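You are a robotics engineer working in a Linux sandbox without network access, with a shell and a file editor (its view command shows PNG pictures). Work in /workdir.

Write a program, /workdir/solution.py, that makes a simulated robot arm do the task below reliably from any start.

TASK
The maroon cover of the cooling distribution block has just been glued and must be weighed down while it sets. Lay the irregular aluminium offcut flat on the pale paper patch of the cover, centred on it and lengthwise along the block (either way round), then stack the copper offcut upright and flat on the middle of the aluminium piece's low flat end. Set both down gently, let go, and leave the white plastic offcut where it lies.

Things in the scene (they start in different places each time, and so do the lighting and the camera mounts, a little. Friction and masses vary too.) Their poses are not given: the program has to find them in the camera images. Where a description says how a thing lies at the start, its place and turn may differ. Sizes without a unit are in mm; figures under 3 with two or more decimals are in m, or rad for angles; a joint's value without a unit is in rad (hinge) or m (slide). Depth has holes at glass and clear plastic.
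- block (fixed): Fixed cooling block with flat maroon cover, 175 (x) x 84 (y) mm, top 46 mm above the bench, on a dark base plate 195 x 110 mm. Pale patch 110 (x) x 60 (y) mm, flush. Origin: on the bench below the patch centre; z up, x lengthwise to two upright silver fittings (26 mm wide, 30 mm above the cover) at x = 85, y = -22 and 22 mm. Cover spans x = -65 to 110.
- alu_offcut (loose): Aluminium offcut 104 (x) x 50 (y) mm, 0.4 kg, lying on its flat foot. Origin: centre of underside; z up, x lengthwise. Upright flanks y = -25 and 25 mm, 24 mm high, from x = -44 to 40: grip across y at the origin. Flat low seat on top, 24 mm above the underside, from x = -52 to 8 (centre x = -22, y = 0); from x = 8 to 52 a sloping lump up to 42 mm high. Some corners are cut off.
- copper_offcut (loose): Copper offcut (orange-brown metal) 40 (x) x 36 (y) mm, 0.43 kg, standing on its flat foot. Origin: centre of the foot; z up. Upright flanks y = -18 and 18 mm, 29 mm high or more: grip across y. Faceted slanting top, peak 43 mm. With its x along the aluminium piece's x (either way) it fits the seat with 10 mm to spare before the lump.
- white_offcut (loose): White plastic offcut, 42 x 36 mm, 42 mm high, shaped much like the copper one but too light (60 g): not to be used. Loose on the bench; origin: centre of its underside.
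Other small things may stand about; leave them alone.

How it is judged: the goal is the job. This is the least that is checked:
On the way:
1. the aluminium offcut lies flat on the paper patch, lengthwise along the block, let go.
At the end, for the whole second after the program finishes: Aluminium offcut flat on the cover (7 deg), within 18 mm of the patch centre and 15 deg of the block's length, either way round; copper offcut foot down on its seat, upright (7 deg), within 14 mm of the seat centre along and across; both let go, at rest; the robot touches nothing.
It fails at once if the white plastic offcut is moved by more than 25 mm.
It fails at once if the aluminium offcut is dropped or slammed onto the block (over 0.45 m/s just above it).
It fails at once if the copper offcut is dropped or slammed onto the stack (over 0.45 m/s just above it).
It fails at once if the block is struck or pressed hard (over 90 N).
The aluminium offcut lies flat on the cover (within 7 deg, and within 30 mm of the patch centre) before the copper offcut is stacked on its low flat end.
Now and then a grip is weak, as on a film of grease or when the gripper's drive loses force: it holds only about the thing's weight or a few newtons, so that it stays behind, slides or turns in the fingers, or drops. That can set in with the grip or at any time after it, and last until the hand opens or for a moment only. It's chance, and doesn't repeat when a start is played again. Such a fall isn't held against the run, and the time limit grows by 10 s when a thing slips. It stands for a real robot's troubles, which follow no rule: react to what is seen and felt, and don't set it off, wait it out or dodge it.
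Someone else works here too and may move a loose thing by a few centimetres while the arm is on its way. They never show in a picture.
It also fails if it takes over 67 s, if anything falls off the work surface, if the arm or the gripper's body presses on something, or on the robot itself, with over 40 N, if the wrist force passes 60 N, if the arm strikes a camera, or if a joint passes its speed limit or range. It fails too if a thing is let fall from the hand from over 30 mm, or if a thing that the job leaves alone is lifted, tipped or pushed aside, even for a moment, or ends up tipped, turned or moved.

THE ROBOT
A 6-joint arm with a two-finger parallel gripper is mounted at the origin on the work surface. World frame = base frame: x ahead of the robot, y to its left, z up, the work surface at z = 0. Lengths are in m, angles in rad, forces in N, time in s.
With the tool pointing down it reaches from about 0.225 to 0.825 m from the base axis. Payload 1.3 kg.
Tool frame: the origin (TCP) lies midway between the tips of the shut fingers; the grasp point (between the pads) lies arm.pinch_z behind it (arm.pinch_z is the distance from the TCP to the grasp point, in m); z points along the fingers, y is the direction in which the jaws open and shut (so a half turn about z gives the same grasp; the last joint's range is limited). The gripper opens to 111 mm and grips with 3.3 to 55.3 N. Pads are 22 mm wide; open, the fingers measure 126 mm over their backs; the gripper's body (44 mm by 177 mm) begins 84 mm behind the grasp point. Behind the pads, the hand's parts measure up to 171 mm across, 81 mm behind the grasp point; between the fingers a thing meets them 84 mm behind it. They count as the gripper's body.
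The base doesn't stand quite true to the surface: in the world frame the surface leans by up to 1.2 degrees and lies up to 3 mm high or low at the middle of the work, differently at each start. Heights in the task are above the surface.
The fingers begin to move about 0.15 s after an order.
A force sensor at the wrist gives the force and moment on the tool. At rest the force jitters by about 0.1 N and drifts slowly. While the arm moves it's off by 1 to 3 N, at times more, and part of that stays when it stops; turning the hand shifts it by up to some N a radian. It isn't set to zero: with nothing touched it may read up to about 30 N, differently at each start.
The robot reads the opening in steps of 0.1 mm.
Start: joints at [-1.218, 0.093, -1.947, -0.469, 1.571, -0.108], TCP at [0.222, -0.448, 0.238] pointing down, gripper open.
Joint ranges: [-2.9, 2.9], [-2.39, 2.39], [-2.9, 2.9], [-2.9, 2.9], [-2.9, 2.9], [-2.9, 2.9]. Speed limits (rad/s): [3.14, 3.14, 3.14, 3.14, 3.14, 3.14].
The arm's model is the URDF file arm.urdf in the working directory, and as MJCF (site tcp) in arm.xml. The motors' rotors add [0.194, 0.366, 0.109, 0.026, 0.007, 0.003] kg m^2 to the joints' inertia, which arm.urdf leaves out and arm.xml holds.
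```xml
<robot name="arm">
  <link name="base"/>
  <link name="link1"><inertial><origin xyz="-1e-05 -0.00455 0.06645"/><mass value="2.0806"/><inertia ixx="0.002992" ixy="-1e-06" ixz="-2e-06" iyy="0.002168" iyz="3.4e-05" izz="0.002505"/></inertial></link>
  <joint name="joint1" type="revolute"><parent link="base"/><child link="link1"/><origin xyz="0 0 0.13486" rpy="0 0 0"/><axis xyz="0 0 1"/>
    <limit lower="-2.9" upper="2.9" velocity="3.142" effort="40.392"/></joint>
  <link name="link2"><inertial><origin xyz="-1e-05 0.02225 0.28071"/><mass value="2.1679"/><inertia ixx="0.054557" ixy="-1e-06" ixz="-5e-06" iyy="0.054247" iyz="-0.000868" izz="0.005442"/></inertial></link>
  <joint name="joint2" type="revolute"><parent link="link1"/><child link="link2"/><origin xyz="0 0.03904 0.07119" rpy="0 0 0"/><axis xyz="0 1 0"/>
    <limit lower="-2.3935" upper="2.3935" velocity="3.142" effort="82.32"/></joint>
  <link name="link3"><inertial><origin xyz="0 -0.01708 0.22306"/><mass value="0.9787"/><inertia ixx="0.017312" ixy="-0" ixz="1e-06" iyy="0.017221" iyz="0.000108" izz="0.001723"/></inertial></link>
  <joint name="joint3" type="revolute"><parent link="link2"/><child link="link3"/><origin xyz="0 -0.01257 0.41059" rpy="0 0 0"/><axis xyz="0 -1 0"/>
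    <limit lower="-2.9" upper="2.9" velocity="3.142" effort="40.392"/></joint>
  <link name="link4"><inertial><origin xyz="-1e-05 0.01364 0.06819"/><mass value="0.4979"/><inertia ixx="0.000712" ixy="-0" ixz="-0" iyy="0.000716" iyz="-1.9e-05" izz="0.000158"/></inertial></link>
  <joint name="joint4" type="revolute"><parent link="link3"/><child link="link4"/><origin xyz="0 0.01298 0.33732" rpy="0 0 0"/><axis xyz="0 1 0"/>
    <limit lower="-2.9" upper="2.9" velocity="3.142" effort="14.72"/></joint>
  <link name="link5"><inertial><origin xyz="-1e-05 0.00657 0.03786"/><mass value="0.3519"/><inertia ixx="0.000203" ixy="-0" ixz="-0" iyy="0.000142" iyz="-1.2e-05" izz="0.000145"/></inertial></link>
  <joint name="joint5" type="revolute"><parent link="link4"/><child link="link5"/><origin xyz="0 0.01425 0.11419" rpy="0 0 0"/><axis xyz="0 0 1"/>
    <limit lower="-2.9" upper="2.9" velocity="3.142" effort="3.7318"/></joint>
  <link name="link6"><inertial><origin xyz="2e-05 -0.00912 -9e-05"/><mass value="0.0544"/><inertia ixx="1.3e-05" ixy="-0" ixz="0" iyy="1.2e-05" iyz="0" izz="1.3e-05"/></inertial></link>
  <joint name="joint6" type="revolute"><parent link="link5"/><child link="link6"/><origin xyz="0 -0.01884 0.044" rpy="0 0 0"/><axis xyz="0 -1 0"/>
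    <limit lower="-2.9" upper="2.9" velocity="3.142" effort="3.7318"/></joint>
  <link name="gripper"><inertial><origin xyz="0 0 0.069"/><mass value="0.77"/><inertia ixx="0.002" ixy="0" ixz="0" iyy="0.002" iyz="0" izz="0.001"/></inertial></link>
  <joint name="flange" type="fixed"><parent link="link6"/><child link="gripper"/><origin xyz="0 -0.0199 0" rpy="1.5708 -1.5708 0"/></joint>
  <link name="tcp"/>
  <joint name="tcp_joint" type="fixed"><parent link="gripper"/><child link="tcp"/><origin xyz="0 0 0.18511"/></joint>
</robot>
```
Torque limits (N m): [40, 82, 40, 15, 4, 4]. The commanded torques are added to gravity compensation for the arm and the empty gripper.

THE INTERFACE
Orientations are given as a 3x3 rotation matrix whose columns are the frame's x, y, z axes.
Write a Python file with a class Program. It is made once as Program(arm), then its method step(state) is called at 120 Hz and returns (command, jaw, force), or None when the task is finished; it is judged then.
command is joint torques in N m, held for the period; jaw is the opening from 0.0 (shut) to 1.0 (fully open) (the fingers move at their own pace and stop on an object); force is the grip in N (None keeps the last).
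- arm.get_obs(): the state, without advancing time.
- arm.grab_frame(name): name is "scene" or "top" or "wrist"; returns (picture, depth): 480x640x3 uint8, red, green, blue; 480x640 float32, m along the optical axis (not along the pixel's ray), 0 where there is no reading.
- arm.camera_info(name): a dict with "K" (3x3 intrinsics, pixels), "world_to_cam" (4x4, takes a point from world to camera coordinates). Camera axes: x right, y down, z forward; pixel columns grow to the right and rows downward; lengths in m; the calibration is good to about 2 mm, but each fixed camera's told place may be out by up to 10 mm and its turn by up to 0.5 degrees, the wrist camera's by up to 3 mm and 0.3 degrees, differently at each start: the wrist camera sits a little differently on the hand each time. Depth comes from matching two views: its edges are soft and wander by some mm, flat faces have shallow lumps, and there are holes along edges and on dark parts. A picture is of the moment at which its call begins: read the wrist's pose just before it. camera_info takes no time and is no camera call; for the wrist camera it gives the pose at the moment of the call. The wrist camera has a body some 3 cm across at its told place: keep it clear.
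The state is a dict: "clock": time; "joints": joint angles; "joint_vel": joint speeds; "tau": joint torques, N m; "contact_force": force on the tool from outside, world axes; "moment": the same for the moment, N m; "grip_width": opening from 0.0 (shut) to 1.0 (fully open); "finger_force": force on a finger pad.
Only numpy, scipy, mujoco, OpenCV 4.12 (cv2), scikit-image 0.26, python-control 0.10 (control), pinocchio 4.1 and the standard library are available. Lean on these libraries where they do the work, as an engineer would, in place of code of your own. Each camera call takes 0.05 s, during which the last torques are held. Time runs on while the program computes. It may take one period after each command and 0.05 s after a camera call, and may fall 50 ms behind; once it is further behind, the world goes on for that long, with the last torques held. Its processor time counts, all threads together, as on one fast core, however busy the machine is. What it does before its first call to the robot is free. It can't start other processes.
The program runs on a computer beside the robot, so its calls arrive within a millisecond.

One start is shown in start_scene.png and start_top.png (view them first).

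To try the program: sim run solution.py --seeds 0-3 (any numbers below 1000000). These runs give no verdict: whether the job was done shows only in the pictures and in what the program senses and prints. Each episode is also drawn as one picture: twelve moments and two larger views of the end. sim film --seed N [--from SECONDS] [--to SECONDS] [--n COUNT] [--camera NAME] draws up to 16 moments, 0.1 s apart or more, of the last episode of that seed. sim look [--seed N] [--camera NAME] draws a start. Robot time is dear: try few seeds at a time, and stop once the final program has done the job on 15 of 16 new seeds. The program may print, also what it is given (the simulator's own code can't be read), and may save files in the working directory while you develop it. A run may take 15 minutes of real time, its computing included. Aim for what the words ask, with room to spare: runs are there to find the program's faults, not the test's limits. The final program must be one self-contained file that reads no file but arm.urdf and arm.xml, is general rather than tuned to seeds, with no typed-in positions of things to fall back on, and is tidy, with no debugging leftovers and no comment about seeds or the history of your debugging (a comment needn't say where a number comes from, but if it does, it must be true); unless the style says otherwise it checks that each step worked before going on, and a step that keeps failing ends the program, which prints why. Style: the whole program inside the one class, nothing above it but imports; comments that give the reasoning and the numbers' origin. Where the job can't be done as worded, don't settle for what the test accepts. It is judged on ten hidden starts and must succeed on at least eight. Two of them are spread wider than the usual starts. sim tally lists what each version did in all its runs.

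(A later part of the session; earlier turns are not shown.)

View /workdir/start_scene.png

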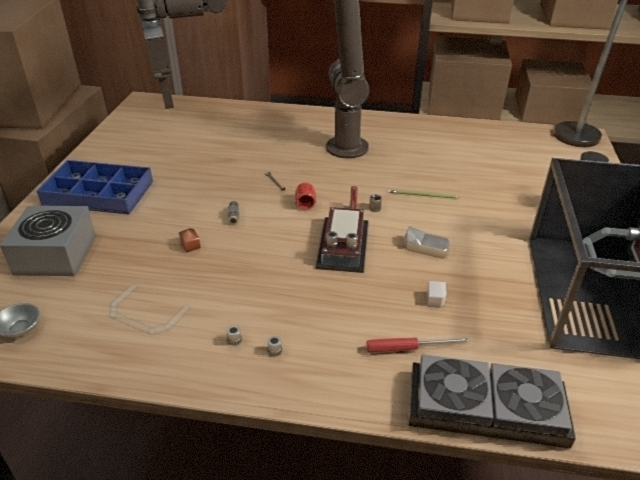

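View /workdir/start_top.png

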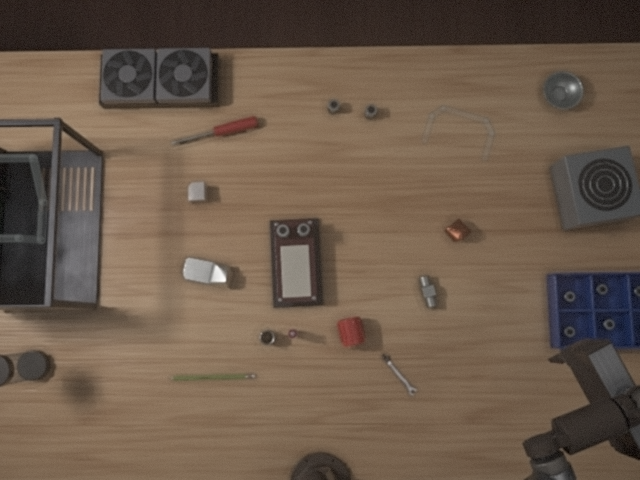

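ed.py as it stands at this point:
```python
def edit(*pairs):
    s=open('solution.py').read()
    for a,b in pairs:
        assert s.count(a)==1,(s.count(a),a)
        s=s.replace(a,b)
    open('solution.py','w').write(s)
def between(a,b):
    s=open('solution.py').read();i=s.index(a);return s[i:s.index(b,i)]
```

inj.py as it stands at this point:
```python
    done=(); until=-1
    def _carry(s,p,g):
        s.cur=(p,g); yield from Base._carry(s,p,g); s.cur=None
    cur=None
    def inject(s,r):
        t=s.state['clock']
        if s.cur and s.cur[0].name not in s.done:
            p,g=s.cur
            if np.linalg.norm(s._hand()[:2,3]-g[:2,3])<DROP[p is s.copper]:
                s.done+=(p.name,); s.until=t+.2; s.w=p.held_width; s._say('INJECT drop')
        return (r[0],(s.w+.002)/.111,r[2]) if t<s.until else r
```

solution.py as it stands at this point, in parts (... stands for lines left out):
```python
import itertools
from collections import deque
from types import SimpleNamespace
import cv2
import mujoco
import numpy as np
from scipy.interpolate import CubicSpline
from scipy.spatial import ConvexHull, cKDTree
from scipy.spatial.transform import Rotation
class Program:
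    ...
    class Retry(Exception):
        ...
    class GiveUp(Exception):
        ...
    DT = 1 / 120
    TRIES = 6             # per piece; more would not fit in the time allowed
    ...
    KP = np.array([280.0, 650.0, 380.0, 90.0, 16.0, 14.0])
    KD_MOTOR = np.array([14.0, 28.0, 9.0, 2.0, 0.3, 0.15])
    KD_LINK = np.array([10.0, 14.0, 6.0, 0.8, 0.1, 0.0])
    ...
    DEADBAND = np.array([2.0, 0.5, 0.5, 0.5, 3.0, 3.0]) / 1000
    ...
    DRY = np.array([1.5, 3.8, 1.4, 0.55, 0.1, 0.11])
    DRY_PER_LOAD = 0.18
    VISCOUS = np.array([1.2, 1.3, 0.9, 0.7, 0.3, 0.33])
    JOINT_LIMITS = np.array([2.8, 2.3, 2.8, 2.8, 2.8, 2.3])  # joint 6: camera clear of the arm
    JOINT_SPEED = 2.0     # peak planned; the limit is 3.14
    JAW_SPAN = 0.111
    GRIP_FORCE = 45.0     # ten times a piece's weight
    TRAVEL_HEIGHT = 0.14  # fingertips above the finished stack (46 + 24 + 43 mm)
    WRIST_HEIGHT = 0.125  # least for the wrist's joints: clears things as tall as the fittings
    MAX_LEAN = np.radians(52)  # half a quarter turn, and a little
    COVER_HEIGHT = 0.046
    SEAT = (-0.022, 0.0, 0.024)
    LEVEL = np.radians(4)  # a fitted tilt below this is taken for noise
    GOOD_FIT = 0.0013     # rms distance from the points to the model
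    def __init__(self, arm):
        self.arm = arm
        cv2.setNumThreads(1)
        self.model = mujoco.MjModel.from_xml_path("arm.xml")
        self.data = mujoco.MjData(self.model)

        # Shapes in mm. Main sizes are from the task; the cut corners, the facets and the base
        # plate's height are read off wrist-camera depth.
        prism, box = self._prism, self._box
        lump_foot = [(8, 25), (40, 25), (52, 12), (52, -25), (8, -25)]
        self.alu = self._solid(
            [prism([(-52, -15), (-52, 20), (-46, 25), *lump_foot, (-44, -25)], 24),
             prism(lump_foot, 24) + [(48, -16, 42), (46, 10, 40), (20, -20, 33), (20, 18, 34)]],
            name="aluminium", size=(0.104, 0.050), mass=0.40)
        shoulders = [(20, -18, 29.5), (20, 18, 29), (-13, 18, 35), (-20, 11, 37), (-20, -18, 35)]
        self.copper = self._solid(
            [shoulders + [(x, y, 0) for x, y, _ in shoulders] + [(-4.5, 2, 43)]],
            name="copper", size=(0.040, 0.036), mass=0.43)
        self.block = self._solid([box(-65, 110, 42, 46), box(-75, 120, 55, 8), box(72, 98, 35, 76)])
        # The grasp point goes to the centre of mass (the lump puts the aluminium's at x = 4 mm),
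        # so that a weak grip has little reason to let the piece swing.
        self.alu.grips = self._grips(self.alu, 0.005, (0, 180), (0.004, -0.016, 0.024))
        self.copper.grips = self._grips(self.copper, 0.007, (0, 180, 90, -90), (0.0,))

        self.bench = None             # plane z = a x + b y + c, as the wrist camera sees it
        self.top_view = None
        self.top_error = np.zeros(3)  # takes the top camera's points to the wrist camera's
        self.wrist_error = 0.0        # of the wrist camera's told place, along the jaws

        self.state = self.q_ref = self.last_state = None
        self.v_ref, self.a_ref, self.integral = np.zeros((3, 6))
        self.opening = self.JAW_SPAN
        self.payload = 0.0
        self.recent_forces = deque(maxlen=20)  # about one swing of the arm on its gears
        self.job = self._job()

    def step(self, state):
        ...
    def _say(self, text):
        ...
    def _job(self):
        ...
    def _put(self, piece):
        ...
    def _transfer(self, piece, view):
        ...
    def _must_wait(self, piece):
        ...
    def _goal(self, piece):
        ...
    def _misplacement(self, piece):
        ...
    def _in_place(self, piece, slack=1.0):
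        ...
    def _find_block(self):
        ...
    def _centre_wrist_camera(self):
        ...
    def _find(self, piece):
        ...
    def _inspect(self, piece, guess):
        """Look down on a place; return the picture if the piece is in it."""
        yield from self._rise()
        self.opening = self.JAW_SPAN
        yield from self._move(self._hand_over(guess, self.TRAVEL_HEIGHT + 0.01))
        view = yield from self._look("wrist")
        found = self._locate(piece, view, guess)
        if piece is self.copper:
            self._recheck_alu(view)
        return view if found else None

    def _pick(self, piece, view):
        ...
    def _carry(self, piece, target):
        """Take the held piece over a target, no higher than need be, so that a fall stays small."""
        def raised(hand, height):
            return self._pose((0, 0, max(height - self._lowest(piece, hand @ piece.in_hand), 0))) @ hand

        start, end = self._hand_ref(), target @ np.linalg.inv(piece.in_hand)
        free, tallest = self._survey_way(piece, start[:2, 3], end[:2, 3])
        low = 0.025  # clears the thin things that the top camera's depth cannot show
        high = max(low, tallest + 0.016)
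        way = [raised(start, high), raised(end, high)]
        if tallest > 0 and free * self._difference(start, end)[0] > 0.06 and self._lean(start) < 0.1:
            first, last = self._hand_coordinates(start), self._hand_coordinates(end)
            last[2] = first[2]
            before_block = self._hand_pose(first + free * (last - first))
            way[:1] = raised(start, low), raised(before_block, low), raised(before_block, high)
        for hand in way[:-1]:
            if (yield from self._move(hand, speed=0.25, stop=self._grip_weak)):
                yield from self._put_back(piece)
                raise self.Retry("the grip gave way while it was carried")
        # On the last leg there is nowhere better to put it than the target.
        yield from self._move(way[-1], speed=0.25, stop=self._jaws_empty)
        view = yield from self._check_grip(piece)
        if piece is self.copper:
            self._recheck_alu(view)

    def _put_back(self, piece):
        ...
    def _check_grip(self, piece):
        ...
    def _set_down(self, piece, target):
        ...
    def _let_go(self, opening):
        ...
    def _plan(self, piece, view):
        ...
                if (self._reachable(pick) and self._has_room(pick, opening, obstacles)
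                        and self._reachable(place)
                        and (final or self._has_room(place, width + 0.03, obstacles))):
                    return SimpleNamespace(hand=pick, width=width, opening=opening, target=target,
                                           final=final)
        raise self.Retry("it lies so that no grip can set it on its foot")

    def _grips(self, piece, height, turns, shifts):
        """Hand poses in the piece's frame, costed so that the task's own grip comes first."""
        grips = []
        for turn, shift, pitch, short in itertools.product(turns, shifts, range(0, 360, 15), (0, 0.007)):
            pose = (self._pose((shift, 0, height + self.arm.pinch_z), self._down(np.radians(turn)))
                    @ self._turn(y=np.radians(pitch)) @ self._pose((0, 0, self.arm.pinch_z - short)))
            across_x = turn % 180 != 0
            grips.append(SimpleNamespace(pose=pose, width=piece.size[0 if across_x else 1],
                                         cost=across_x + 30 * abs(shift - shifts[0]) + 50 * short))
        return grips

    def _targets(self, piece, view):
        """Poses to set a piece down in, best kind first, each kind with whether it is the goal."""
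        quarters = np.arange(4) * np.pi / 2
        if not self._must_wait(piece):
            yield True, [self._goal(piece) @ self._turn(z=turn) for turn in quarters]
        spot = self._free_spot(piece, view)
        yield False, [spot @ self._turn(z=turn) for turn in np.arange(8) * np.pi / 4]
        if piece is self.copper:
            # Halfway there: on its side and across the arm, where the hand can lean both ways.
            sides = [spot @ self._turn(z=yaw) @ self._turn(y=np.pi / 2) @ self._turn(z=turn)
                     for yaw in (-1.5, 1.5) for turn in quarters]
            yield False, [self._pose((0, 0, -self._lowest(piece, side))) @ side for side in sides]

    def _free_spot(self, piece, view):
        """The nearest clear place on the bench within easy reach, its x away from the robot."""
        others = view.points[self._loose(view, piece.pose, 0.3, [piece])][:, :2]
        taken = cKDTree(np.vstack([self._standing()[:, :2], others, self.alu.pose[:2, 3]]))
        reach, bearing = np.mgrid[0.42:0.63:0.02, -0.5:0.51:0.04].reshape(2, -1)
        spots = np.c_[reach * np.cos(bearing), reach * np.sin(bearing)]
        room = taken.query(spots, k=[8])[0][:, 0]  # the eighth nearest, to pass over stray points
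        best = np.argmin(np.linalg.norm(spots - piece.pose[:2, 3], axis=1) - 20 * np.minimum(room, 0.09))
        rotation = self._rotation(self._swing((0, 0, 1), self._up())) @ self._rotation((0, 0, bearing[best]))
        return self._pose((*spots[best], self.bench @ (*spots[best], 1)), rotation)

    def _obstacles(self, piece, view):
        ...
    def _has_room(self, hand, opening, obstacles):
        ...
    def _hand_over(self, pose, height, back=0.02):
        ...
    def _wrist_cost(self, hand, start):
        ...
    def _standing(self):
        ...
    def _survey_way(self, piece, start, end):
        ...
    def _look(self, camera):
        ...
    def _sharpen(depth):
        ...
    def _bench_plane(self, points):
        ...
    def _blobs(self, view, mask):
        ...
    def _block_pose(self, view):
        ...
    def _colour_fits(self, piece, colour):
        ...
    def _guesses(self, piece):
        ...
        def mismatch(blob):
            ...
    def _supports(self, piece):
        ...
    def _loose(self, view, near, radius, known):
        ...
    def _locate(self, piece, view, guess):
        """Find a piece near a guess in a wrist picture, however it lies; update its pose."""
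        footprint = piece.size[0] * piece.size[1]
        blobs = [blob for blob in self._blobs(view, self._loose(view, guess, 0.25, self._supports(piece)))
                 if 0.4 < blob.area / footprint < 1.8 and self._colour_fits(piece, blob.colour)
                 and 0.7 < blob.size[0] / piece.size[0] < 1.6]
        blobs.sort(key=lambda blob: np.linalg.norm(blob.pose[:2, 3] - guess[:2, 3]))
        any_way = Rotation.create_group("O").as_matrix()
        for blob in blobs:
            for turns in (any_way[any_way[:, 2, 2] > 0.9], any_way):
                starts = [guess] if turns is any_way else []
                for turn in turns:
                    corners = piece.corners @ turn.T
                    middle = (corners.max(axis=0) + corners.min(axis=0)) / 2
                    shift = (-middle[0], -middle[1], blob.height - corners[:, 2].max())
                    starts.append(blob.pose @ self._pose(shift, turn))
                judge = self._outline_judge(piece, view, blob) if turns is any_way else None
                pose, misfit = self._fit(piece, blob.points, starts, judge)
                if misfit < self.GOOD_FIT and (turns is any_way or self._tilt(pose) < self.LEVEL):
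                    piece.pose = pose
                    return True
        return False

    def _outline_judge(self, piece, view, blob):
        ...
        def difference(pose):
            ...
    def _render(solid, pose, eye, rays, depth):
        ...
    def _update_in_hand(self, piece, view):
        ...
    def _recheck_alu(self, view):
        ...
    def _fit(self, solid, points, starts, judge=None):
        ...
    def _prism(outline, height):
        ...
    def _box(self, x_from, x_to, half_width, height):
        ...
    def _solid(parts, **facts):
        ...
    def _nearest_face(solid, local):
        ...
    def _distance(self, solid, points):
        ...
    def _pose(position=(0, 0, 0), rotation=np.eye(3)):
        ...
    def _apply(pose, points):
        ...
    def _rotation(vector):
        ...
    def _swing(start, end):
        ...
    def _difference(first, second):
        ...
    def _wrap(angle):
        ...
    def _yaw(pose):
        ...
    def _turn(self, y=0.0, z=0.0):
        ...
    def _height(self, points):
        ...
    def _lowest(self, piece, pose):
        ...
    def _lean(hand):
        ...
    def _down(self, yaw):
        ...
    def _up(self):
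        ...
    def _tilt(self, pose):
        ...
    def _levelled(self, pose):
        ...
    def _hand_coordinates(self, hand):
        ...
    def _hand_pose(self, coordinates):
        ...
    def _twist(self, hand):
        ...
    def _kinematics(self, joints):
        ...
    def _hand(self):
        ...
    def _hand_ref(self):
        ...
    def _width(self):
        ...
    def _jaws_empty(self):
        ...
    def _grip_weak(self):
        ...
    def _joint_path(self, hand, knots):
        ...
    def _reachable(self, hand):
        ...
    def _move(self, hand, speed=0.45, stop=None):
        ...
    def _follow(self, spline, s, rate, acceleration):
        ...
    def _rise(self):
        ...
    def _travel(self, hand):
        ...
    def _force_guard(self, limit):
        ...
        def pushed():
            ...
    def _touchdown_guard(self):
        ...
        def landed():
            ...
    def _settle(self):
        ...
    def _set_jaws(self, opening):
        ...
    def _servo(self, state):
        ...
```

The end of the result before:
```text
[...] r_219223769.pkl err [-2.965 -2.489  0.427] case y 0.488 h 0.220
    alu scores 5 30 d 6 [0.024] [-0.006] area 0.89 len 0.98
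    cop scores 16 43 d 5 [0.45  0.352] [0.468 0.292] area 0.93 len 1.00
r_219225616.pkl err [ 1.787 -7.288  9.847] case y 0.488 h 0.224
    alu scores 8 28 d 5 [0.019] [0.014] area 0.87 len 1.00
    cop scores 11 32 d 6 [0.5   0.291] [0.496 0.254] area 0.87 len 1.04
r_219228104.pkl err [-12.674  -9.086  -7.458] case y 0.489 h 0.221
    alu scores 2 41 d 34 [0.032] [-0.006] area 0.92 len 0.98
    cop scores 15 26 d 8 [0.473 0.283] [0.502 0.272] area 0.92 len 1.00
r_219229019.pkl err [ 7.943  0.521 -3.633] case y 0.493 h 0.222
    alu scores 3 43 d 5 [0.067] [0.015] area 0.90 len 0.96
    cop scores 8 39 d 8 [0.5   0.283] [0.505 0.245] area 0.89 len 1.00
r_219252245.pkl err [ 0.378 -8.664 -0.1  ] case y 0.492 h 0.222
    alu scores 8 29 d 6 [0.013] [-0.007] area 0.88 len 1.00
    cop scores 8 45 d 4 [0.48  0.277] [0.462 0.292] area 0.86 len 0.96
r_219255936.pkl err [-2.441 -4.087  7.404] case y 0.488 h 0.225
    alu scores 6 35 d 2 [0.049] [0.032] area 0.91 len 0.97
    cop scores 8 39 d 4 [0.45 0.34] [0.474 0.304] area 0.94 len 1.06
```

```bash
cd /workdir; sed -i 's/if 0.4 < blob.area/if 0.55 < blob.area/' solution.py
mk(){ (cat solution.py tail.py inj.py; echo "DROP=($2)") > inj_$1.py; }
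mk a .105,.09; mk b .25,.09
sed -i 's|return (r\[0\],(s.w+.002)/.111,r\[2\]) if t<s.until else r|return (r[0],r[1],3.3) if t<s.until+1.5 else r|' inj_b.py
(cat solution.py tail.py; cat <<'E'
    off=.02
    def _goal(s,p):
        g=Base._goal(s,p); return g@s._pose((0,s.off,0)) if p is s.alu else g
    def _carry(s,p,t):
        if p is s.copper: s.off=0
        yield from Base._carry(s,p,t)
E
) > inj_c.py
F="_locate.*h=4 .*rms=0|_update_|_recheck.*h=1 .*rms=0|plan final=True lean [01]/[01] .*open=0.0(80|66)|slip [012]\."
(sim run inj_a.py --seeds 11,13; sim run inj_b.py --seeds 7; sim run inj_c.py --seeds 12) | grep -v -E "$F"
```

```text
seed 11: ran (16.61 s, 0.13 s of it while the program computed)
  peaks (forces smoothed over 0.04 s; joint_speed as a share of its limit): {'wrist_N': 4.76, 'joint_speed': 0.61}
  printed:
      8.8 s  INJECT drop
     10.0 s        slip inf mm inf w=0.4 ff=0.0
     10.6 s  aluminium: it fell from the hand
     11.5 s     _locate alu n=2958 h=4 xy=[542.7 246.2] z=8.0 yaw=160.1 tilt=6.8 rms=2.13
     11.5 s     _locate alu n=2958 h=25 xy=[549.5 244.4] z=32.7 yaw=159.5 tilt=170.0 rms=0.39
     12.9 s     _locate alu n=2819 h=4 xy=[543.7 245.7] z=8.9 yaw=160.8 tilt=6.9 rms=2.15
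     12.9 s     _locate alu n=2819 h=25 xy=[549.7 244.1] z=33.6 yaw=159.5 tilt=170.1 rms=0.34
     12.9 s  aluminium: it lies so that no grip can set it on its foot
     13.3 s     _locate alu n=2815 h=4 xy=[537.1 237.3] z=10.3 yaw=-167.9 tilt=8.6 rms=2.32
     13.3 s     _locate alu n=2815 h=25 xy=[549.4 243.9] z=33.6 yaw=159.8 tilt=170.1 rms=0.35
     13.3 s  aluminium: it lies so that no grip can set it on its foot
     13.8 s     _locate alu n=2790 h=4 xy=[536.2 235.4] z=10.4 yaw=-165.6 tilt=8.7 rms=2.30
     13.8 s     _locate alu n=2790 h=25 xy=[549.9 243.7] z=33.5 yaw=158.0 tilt=170.1 rms=0.33
     13.8 s  aluminium: it lies so that no grip can set it on its foot
     14.3 s     _locate alu n=2791 h=4 xy=[537.  236.6] z=10.4 yaw=-165.3 tilt=8.7 rms=2.33
     14.3 s     _locate alu n=2791 h=25 xy=[548.  243.5] z=33.8 yaw=159.1 tilt=170.1 rms=0.37
     14.3 s  aluminium: it lies so that no grip can set it on its foot
     14.7 s     _locate alu n=2821 h=4 xy=[542.3 246.9] z=9.4 yaw=159.7 tilt=7.6 rms=2.10
     14.7 s     _locate alu n=2821 h=25 xy=[549.8 243.7] z=33.5 yaw=158.7 tilt=170.0 rms=0.34
     14.7 s  aluminium: it lies so that no grip can set it on its foot
     15.2 s     _locate alu n=2793 h=4 xy=[542.5 255.1] z=10.1 yaw=134.0 tilt=8.4 rms=2.37
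     15.2 s     _locate alu n=2793 h=25 xy=[548.5 244.1] z=33.7 yaw=159.0 tilt=170.1 rms=0.34
     15.2 s  stopped: aluminium offcut failed 6 times: it lies so that no grip can set it on its foot
    /workdir/data/r_219318298.pkl
seed 13: ran (17.73 s, 0.08 s of it while the program computed)
  peaks (forces smoothed over 0.04 s; joint_speed as a share of its limit): {'wrist_N': 3.84, 'joint_speed': 0.54}; upsets: ['alu_offcut was moved 32 mm at 1.0 s']
  printed:
     10.6 s  INJECT drop
     11.5 s        slip inf mm inf w=0.4 ff=0.0
     12.1 s  aluminium: it fell from the hand
     13.0 s     _locate alu n=3072 h=4 xy=[548.4 -94.7] z=9.8 yaw=170.3 tilt=8.6 rms=2.37
     13.0 s     _locate alu n=3072 h=25 xy=[562.7 -99.2] z=32.8 yaw=-163.9 tilt=170.1 rms=0.36
     14.1 s     _locate alu n=2949 h=4 xy=[549.9 -94.6] z=8.9 yaw=168.9 tilt=8.4 rms=2.37
     14.1 s     _locate alu n=2949 h=25 xy=[561.9 -99.3] z=32.5 yaw=-163.2 tilt=170.2 rms=0.34
     14.1 s  aluminium: it lies so that no grip can set it on its foot
     14.5 s     _locate alu n=2942 h=4 xy=[550.2 -94.6] z=8.7 yaw=170.3 tilt=8.1 rms=2.38
     14.5 s     _locate alu n=2942 h=25 xy=[ 562.1 -100.3] z=32.5 yaw=-164.5 tilt=170.2 rms=0.32
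     14.5 s  aluminium: it lies so that no grip can set it on its foot
     15.0 s     _locate alu n=2920 h=4 xy=[ 556.6 -112.6] z=9.0 yaw=-129.2 tilt=8.6 rms=2.39
     15.0 s     _locate alu n=2920 h=25 xy=[563.6 -99.3] z=32.2 yaw=-164.2 tilt=170.2 rms=0.33
     15.0 s  aluminium: it lies so that no grip can set it on its foot
     15.4 s     _locate alu n=2947 h=4 xy=[ 556.5 -112.9] z=9.2 yaw=-130.3 tilt=8.8 rms=2.34
     15.4 s     _locate alu n=2947 h=25 xy=[563.7 -99.4] z=32.2 yaw=-164.4 tilt=170.2 rms=0.31
     15.4 s  aluminium: it lies so that no grip can set it on its foot
     15.9 s     _locate alu n=2949 h=4 xy=[ 554.  -112.7] z=9.4 yaw=-134.1 tilt=8.6 rms=2.38
     15.9 s     _locate alu n=2949 h=25 xy=[563.3 -99. ] z=32.2 yaw=-164.0 tilt=170.2 rms=0.34
     15.9 s  aluminium: it lies so that no grip can set it on its foot
     16.4 s     _locate alu n=2982 h=4 xy=[ 560.8 -100.7] z=6.4 yaw=-162.8 tilt=5.7 rms=2.27
     16.4 s     _locate alu n=2982 h=25 xy=[562.2 -99.8] z=32.5 yaw=-164.1 tilt=170.1 rms=0.32
     16.4 s  stopped: aluminium offcut failed 6 times: it lies so that no grip can set it on its foot
    /workdir/data/r_219318782.pkl
seed 11 drawn, picture: /workdir/pics/film_21_11.png
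seed 13 drawn, picture: /workdir/pics/film_21_13.png
2 run
seed 7: ran (36.41 s, 0.17 s of it while the program computed)
  peaks (forces smoothed over 0.04 s; joint_speed as a share of its limit): {'wrist_N': 6.65, 'joint_speed': 0.65}
  printed:
      8.8 s  INJECT drop
     10.3 s  aluminium: the grip gave way while it was carried
     21.2 s  aluminium in place: 2.9 mm off centre, turned 0.6 deg, tilted 0.2 deg
     30.2 s  INJECT drop
     34.9 s  copper in place: 1.2 mm off centre, turned 0.7 deg, tilted 0.9 deg
     34.9 s  done: both offcuts are in place
    /workdir/data/r_219366651.pkl
seed 7 drawn, picture: /workdir/pics/film_22_7.png
1 run
seed 12: ran (51.99 s, 0.22 s of it while the program computed)
  peaks (forces smoothed over 0.04 s; joint_speed as a share of its limit): {'wrist_N': 5.26, 'joint_speed': 0.45}
  printed:
     12.1 s  aluminium in place: 0.1 mm off centre, turned 0.3 deg, tilted 0.2 deg
     16.7 s        slip 14.4 mm 0.0 w=35.8 ff=22.7
     18.2 s  copper: it slipped as it was lifted
     25.6 s        slip 4.3 mm 0.0 w=35.8 ff=45.0
     33.0 s  the aluminium has been shifted: laying it again
     40.9 s  aluminium in place: 0.6 mm off centre, turned 0.5 deg, tilted 0.3 deg
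     50.5 s  copper in place: 0.4 mm off centre, turned 1.3 deg, tilted 1.8 deg
     50.5 s  done: both offcuts are in place
    /workdir/data/r_219429750.pkl
seed 12 drawn, picture: /workdir/pics/film_23_12.png
1 run
```

```bash
cd /workdir; cat > e9.py <<'E'
from ed import *
edit(
(between("        if piece is self.copper:\n            # Halfway","    def _free_spot"),'''        # Halfway from upside down: the aluminium on its flat end, the copper on any side.
        # It is turned across the arm, where the hand can lean both ways.
        across = [spot @ self._turn(z=yaw) for yaw in (-1.5, 1.5)]
        sides = [self._turn(y=-np.pi / 2) @ self._turn(z=turn)
                 for turn in (quarters if piece is self.copper else [0])]
        # Failing that, it is only turned across the arm, lying as it does.
        axis = piece.pose[:3, 0 if piece is self.alu else 2]
        as_it_lies = self._turn(z=-np.arctan2(axis[1], axis[0])) @ self._pose(rotation=piece.pose[:3, :3])
        for attitudes in (sides, [as_it_lies]):
            poses = [place @ attitude for place in across for attitude in attitudes]
            yield False, [self._pose((0, 0, -self._lowest(piece, pose))) @ pose for pose in poses]

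'''),
(between("        self.alu.grips =","\n        self.bench = None"),'''        # The grips across y are the task's; the others are for a piece that has fallen.
        across_y, across_x = self._down(0), self._down(np.pi / 2)
        self.alu.grips = (self._grips((4, 0, 16.5), across_y, 0.050, cost=0)
                          + self._grips((-16, 0, 16.5), across_y, 0.050, cost=0.6)
                          + self._grips((24, 0, 16.5), across_y, 0.050, cost=0.6)
                          + self._grips((-8, 0, 12), self._rotation((np.pi / 2, 0, 0)), 0.024, cost=1))
        self.copper.grips = (self._grips((0, 0, 18.5), across_y, 0.036, cost=0)
                             + self._grips((0, 0, 18.5), across_x, 0.040, cost=1))
'''),
(between("    def _grips(","    def _targets"),'''    def _grips(self, point, rotation, width, cost):
        """Hand poses all round a jaw axis through a point (mm), also 7 mm short to clear the bench."""
        return [SimpleNamespace(
                    pose=self._pose(np.array(point) / 1000, rotation) @ self._turn(z=flip)
                    @ self._turn(y=np.radians(pitch)) @ self._pose((0, 0, self.arm.pinch_z - short)),
                    width=width, cost=cost + 50 * short)
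                for flip, pitch, short in itertools.product((0, np.pi), range(0, 360, 15), (0, 0.007))]

'''),
("if 0.55 < blob.area","if 0.2 < blob.area"),
("and 0.7 < blob.size[0] / piece.size[0] < 1.6]","and max(blob.size[0], blob.height) > piece.size[0] - 0.018\n                 and 0.025 < blob.size[0] < 1.6 * piece.size[0]]"),
)
E
python3 e9.py
mk(){ (cat solution.py tail.py inj.py; echo "DROP=($2)") > inj_$1.py; }
mk a .105,0
F="_locate.*h=4 |_recheck.*h=1 .*rms=0|slip [012]\."
sim run inj_a.py --seeds 11,13 | grep -v -E "$F"
```

```text
seed 11: ran (46.9 s, 0.38 s of it while the program computed)
  peaks (forces smoothed over 0.04 s; joint_speed as a share of its limit): {'wrist_N': 4.76, 'joint_speed': 0.65}
  printed:
      4.3 s        plan final=True lean 1/1 twist 0.6/-0.6 w=0.05 open=0.080 tgt=[0.498 0.098 0.041] tilt 0
      7.4 s     _update_ alu n=8092 h=10 xy=[564.9 328.6] z=11.9 yaw=-117.9 tilt=0.4 rms=0.33
      8.8 s  INJECT drop
     10.0 s        slip inf mm inf w=0.4 ff=0.0
     10.6 s  aluminium: it fell from the hand
     11.5 s     _locate alu n=2958 h=25 xy=[549.5 244.4] z=32.7 yaw=159.5 tilt=170.0 rms=0.39
     12.9 s     _locate alu n=2819 h=25 xy=[549.7 244.1] z=33.6 yaw=159.5 tilt=170.1 rms=0.34
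     12.9 s        plan final=False lean 36/44 twist -0.8/-1.5 w=0.05 open=0.080 tgt=[0.585 0.207 0.046] tilt 90
     14.6 s     _locate alu n=4519 h=25 xy=[550.1 243.5] z=32.5 yaw=158.4 tilt=170.1 rms=0.38
     16.3 s     _update_ alu n=7132 h=10 xy=[549.6 243.9] z=43.3 yaw=159.9 tilt=169.9 rms=0.37
     18.8 s     _update_ alu n=7038 h=10 xy=[584.2 206.9] z=104.0 yaw=174.5 tilt=90.1 rms=0.39
     23.2 s     _locate alu n=1508 h=25 xy=[583.8 207.4] z=53.1 yaw=71.1 tilt=89.6 rms=0.49
     23.2 s        plan final=True lean 45/45 twist -1.6/-0.6 w=0.05 open=0.080 tgt=[0.498 0.098 0.041] tilt 0
     24.6 s     _locate alu n=2686 h=25 xy=[585.6 206.2] z=51.5 yaw=95.2 tilt=89.8 rms=0.46
     26.5 s     _update_ alu n=5623 h=10 xy=[584.1 205.3] z=62.2 yaw=115.8 tilt=89.9 rms=0.40
     28.7 s     _update_ alu n=5707 h=10 xy=[497.7  98.1] z=68.8 yaw=-21.9 tilt=0.5 rms=0.43
     32.5 s  aluminium in place: 1.3 mm off centre, turned 0.9 deg, tilted 0.3 deg
     34.4 s        plan final=True lean 1/1 twist -0.5/-0.6 w=0.036 open=0.066 tgt=[0.476 0.108 0.065] tilt 0
     37.3 s     _update_ cop n=2264 h=10 xy=[ 343.4 -309.6] z=8.9 yaw=109.5 tilt=1.2 rms=0.39
     41.7 s     _update_ cop n=2309 h=10 xy=[476.5 107. ] z=105.0 yaw=157.7 tilt=0.9 rms=0.44
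     45.3 s  copper in place: 0.8 mm off centre, turned 0.3 deg, tilted 1.1 deg
     45.3 s  done: both offcuts are in place
    /workdir/data/r_219572174.pkl
seed 13: ran (57.68 s, 0.43 s of it while the program computed)
  peaks (forces smoothed over 0.04 s; joint_speed as a share of its limit): {'wrist_N': 4.7, 'joint_speed': 0.65}; upsets: ['alu_offcut was moved 32 mm at 1.0 s']
  printed:
      4.4 s        plan final=True lean 1/1 twist -0.3/-0.2 w=0.05 open=0.080 tgt=[0.6   0.024 0.047] tilt 0
      7.4 s     _update_ alu n=8030 h=10 xy=[ 395.5 -349.9] z=10.1 yaw=118.6 tilt=0.3 rms=0.34
     10.6 s  INJECT drop
     11.5 s        slip inf mm inf w=0.4 ff=0.0
     12.1 s  aluminium: it fell from the hand
     13.0 s     _locate alu n=3153 h=25 xy=[ 559.7 -139.6] z=32.8 yaw=174.1 tilt=170.0 rms=0.35
     14.1 s     _locate alu n=2916 h=25 xy=[ 559.6 -140.3] z=32.2 yaw=172.9 tilt=170.0 rms=0.33
     14.1 s        plan final=False lean 5/5 twist 0.1/1.7 w=0.05 open=0.080 tgt=[ 0.561 -0.149  0.034] tilt 169
     15.4 s     _locate alu n=6129 h=25 xy=[ 559.  -139.1] z=32.2 yaw=173.6 tilt=170.1 rms=0.29
     17.1 s     _update_ alu n=8628 h=10 xy=[ 557.3 -138.9] z=42.9 yaw=174.2 tilt=169.8 rms=0.31
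     19.0 s     _update_ alu n=8619 h=10 xy=[ 560.5 -148.4] z=60.3 yaw=-100.8 tilt=169.4 rms=0.27
     22.7 s     _locate alu n=2907 h=25 xy=[ 563.5 -148. ] z=32.0 yaw=-99.8 tilt=170.5 rms=0.33
     22.7 s        plan final=False lean 50/30 twist 1.7/1.5 w=0.05 open=0.080 tgt=[ 0.561 -0.149  0.053] tilt 90
     24.5 s     _locate alu n=5329 h=25 xy=[ 562.8 -150. ] z=31.5 yaw=-100.6 tilt=170.5 rms=0.40
     26.3 s     _update_ alu n=7234 h=10 xy=[ 562.6 -150.3] z=42.8 yaw=-99.6 tilt=170.6 rms=0.34
     28.1 s     _update_ alu n=7301 h=10 xy=[ 560.8 -150.2] z=77.8 yaw=-1.3 tilt=89.8 rms=0.34
     31.7 s     _locate alu n=1616 h=25 xy=[ 560.7 -151.8] z=51.5 yaw=0.5 tilt=89.8 rms=0.48
     31.7 s        plan final=True lean 45/46 twist 1.5/-0.2 w=0.05 open=0.080 tgt=[0.6   0.024 0.047] tilt 0
     33.9 s     _locate alu n=2655 h=25 xy=[ 560.5 -152.8] z=51.0 yaw=-32.8 tilt=90.3 rms=0.42
     35.6 s     _update_ alu n=5667 h=10 xy=[ 561.4 -152.9] z=62.0 yaw=-31.2 tilt=90.3 rms=0.40
     38.4 s     _update_ alu n=5642 h=10 xy=[600.   22.6] z=67.0 yaw=-11.1 tilt=0.3 rms=0.44
     42.8 s  aluminium in place: 1.4 mm off centre, turned 0.1 deg, tilted 0.2 deg
     44.4 s        plan final=True lean 1/1 twist 0.9/-0.2 w=0.036 open=0.066 tgt=[0.577 0.028 0.071] tilt 0
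     48.7 s     _update_ cop n=2328 h=10 xy=[ 598.3 -328.7] z=8.0 yaw=-154.3 tilt=0.6 rms=0.38
     52.6 s     _update_ cop n=2411 h=10 xy=[576.6  26.5] z=103.2 yaw=167.2 tilt=0.9 rms=0.45
     56.1 s  copper in place: 0.9 mm off centre, turned 2.2 deg, tilted 2.0 deg
     56.1 s  done: both offcuts are in place
    /workdir/data/r_219582255.pkl
seed 11 drawn, picture: /workdir/pics/film_25_11.png
seed 13 drawn, picture: /workdir/pics/film_25_13.png
2 run
```

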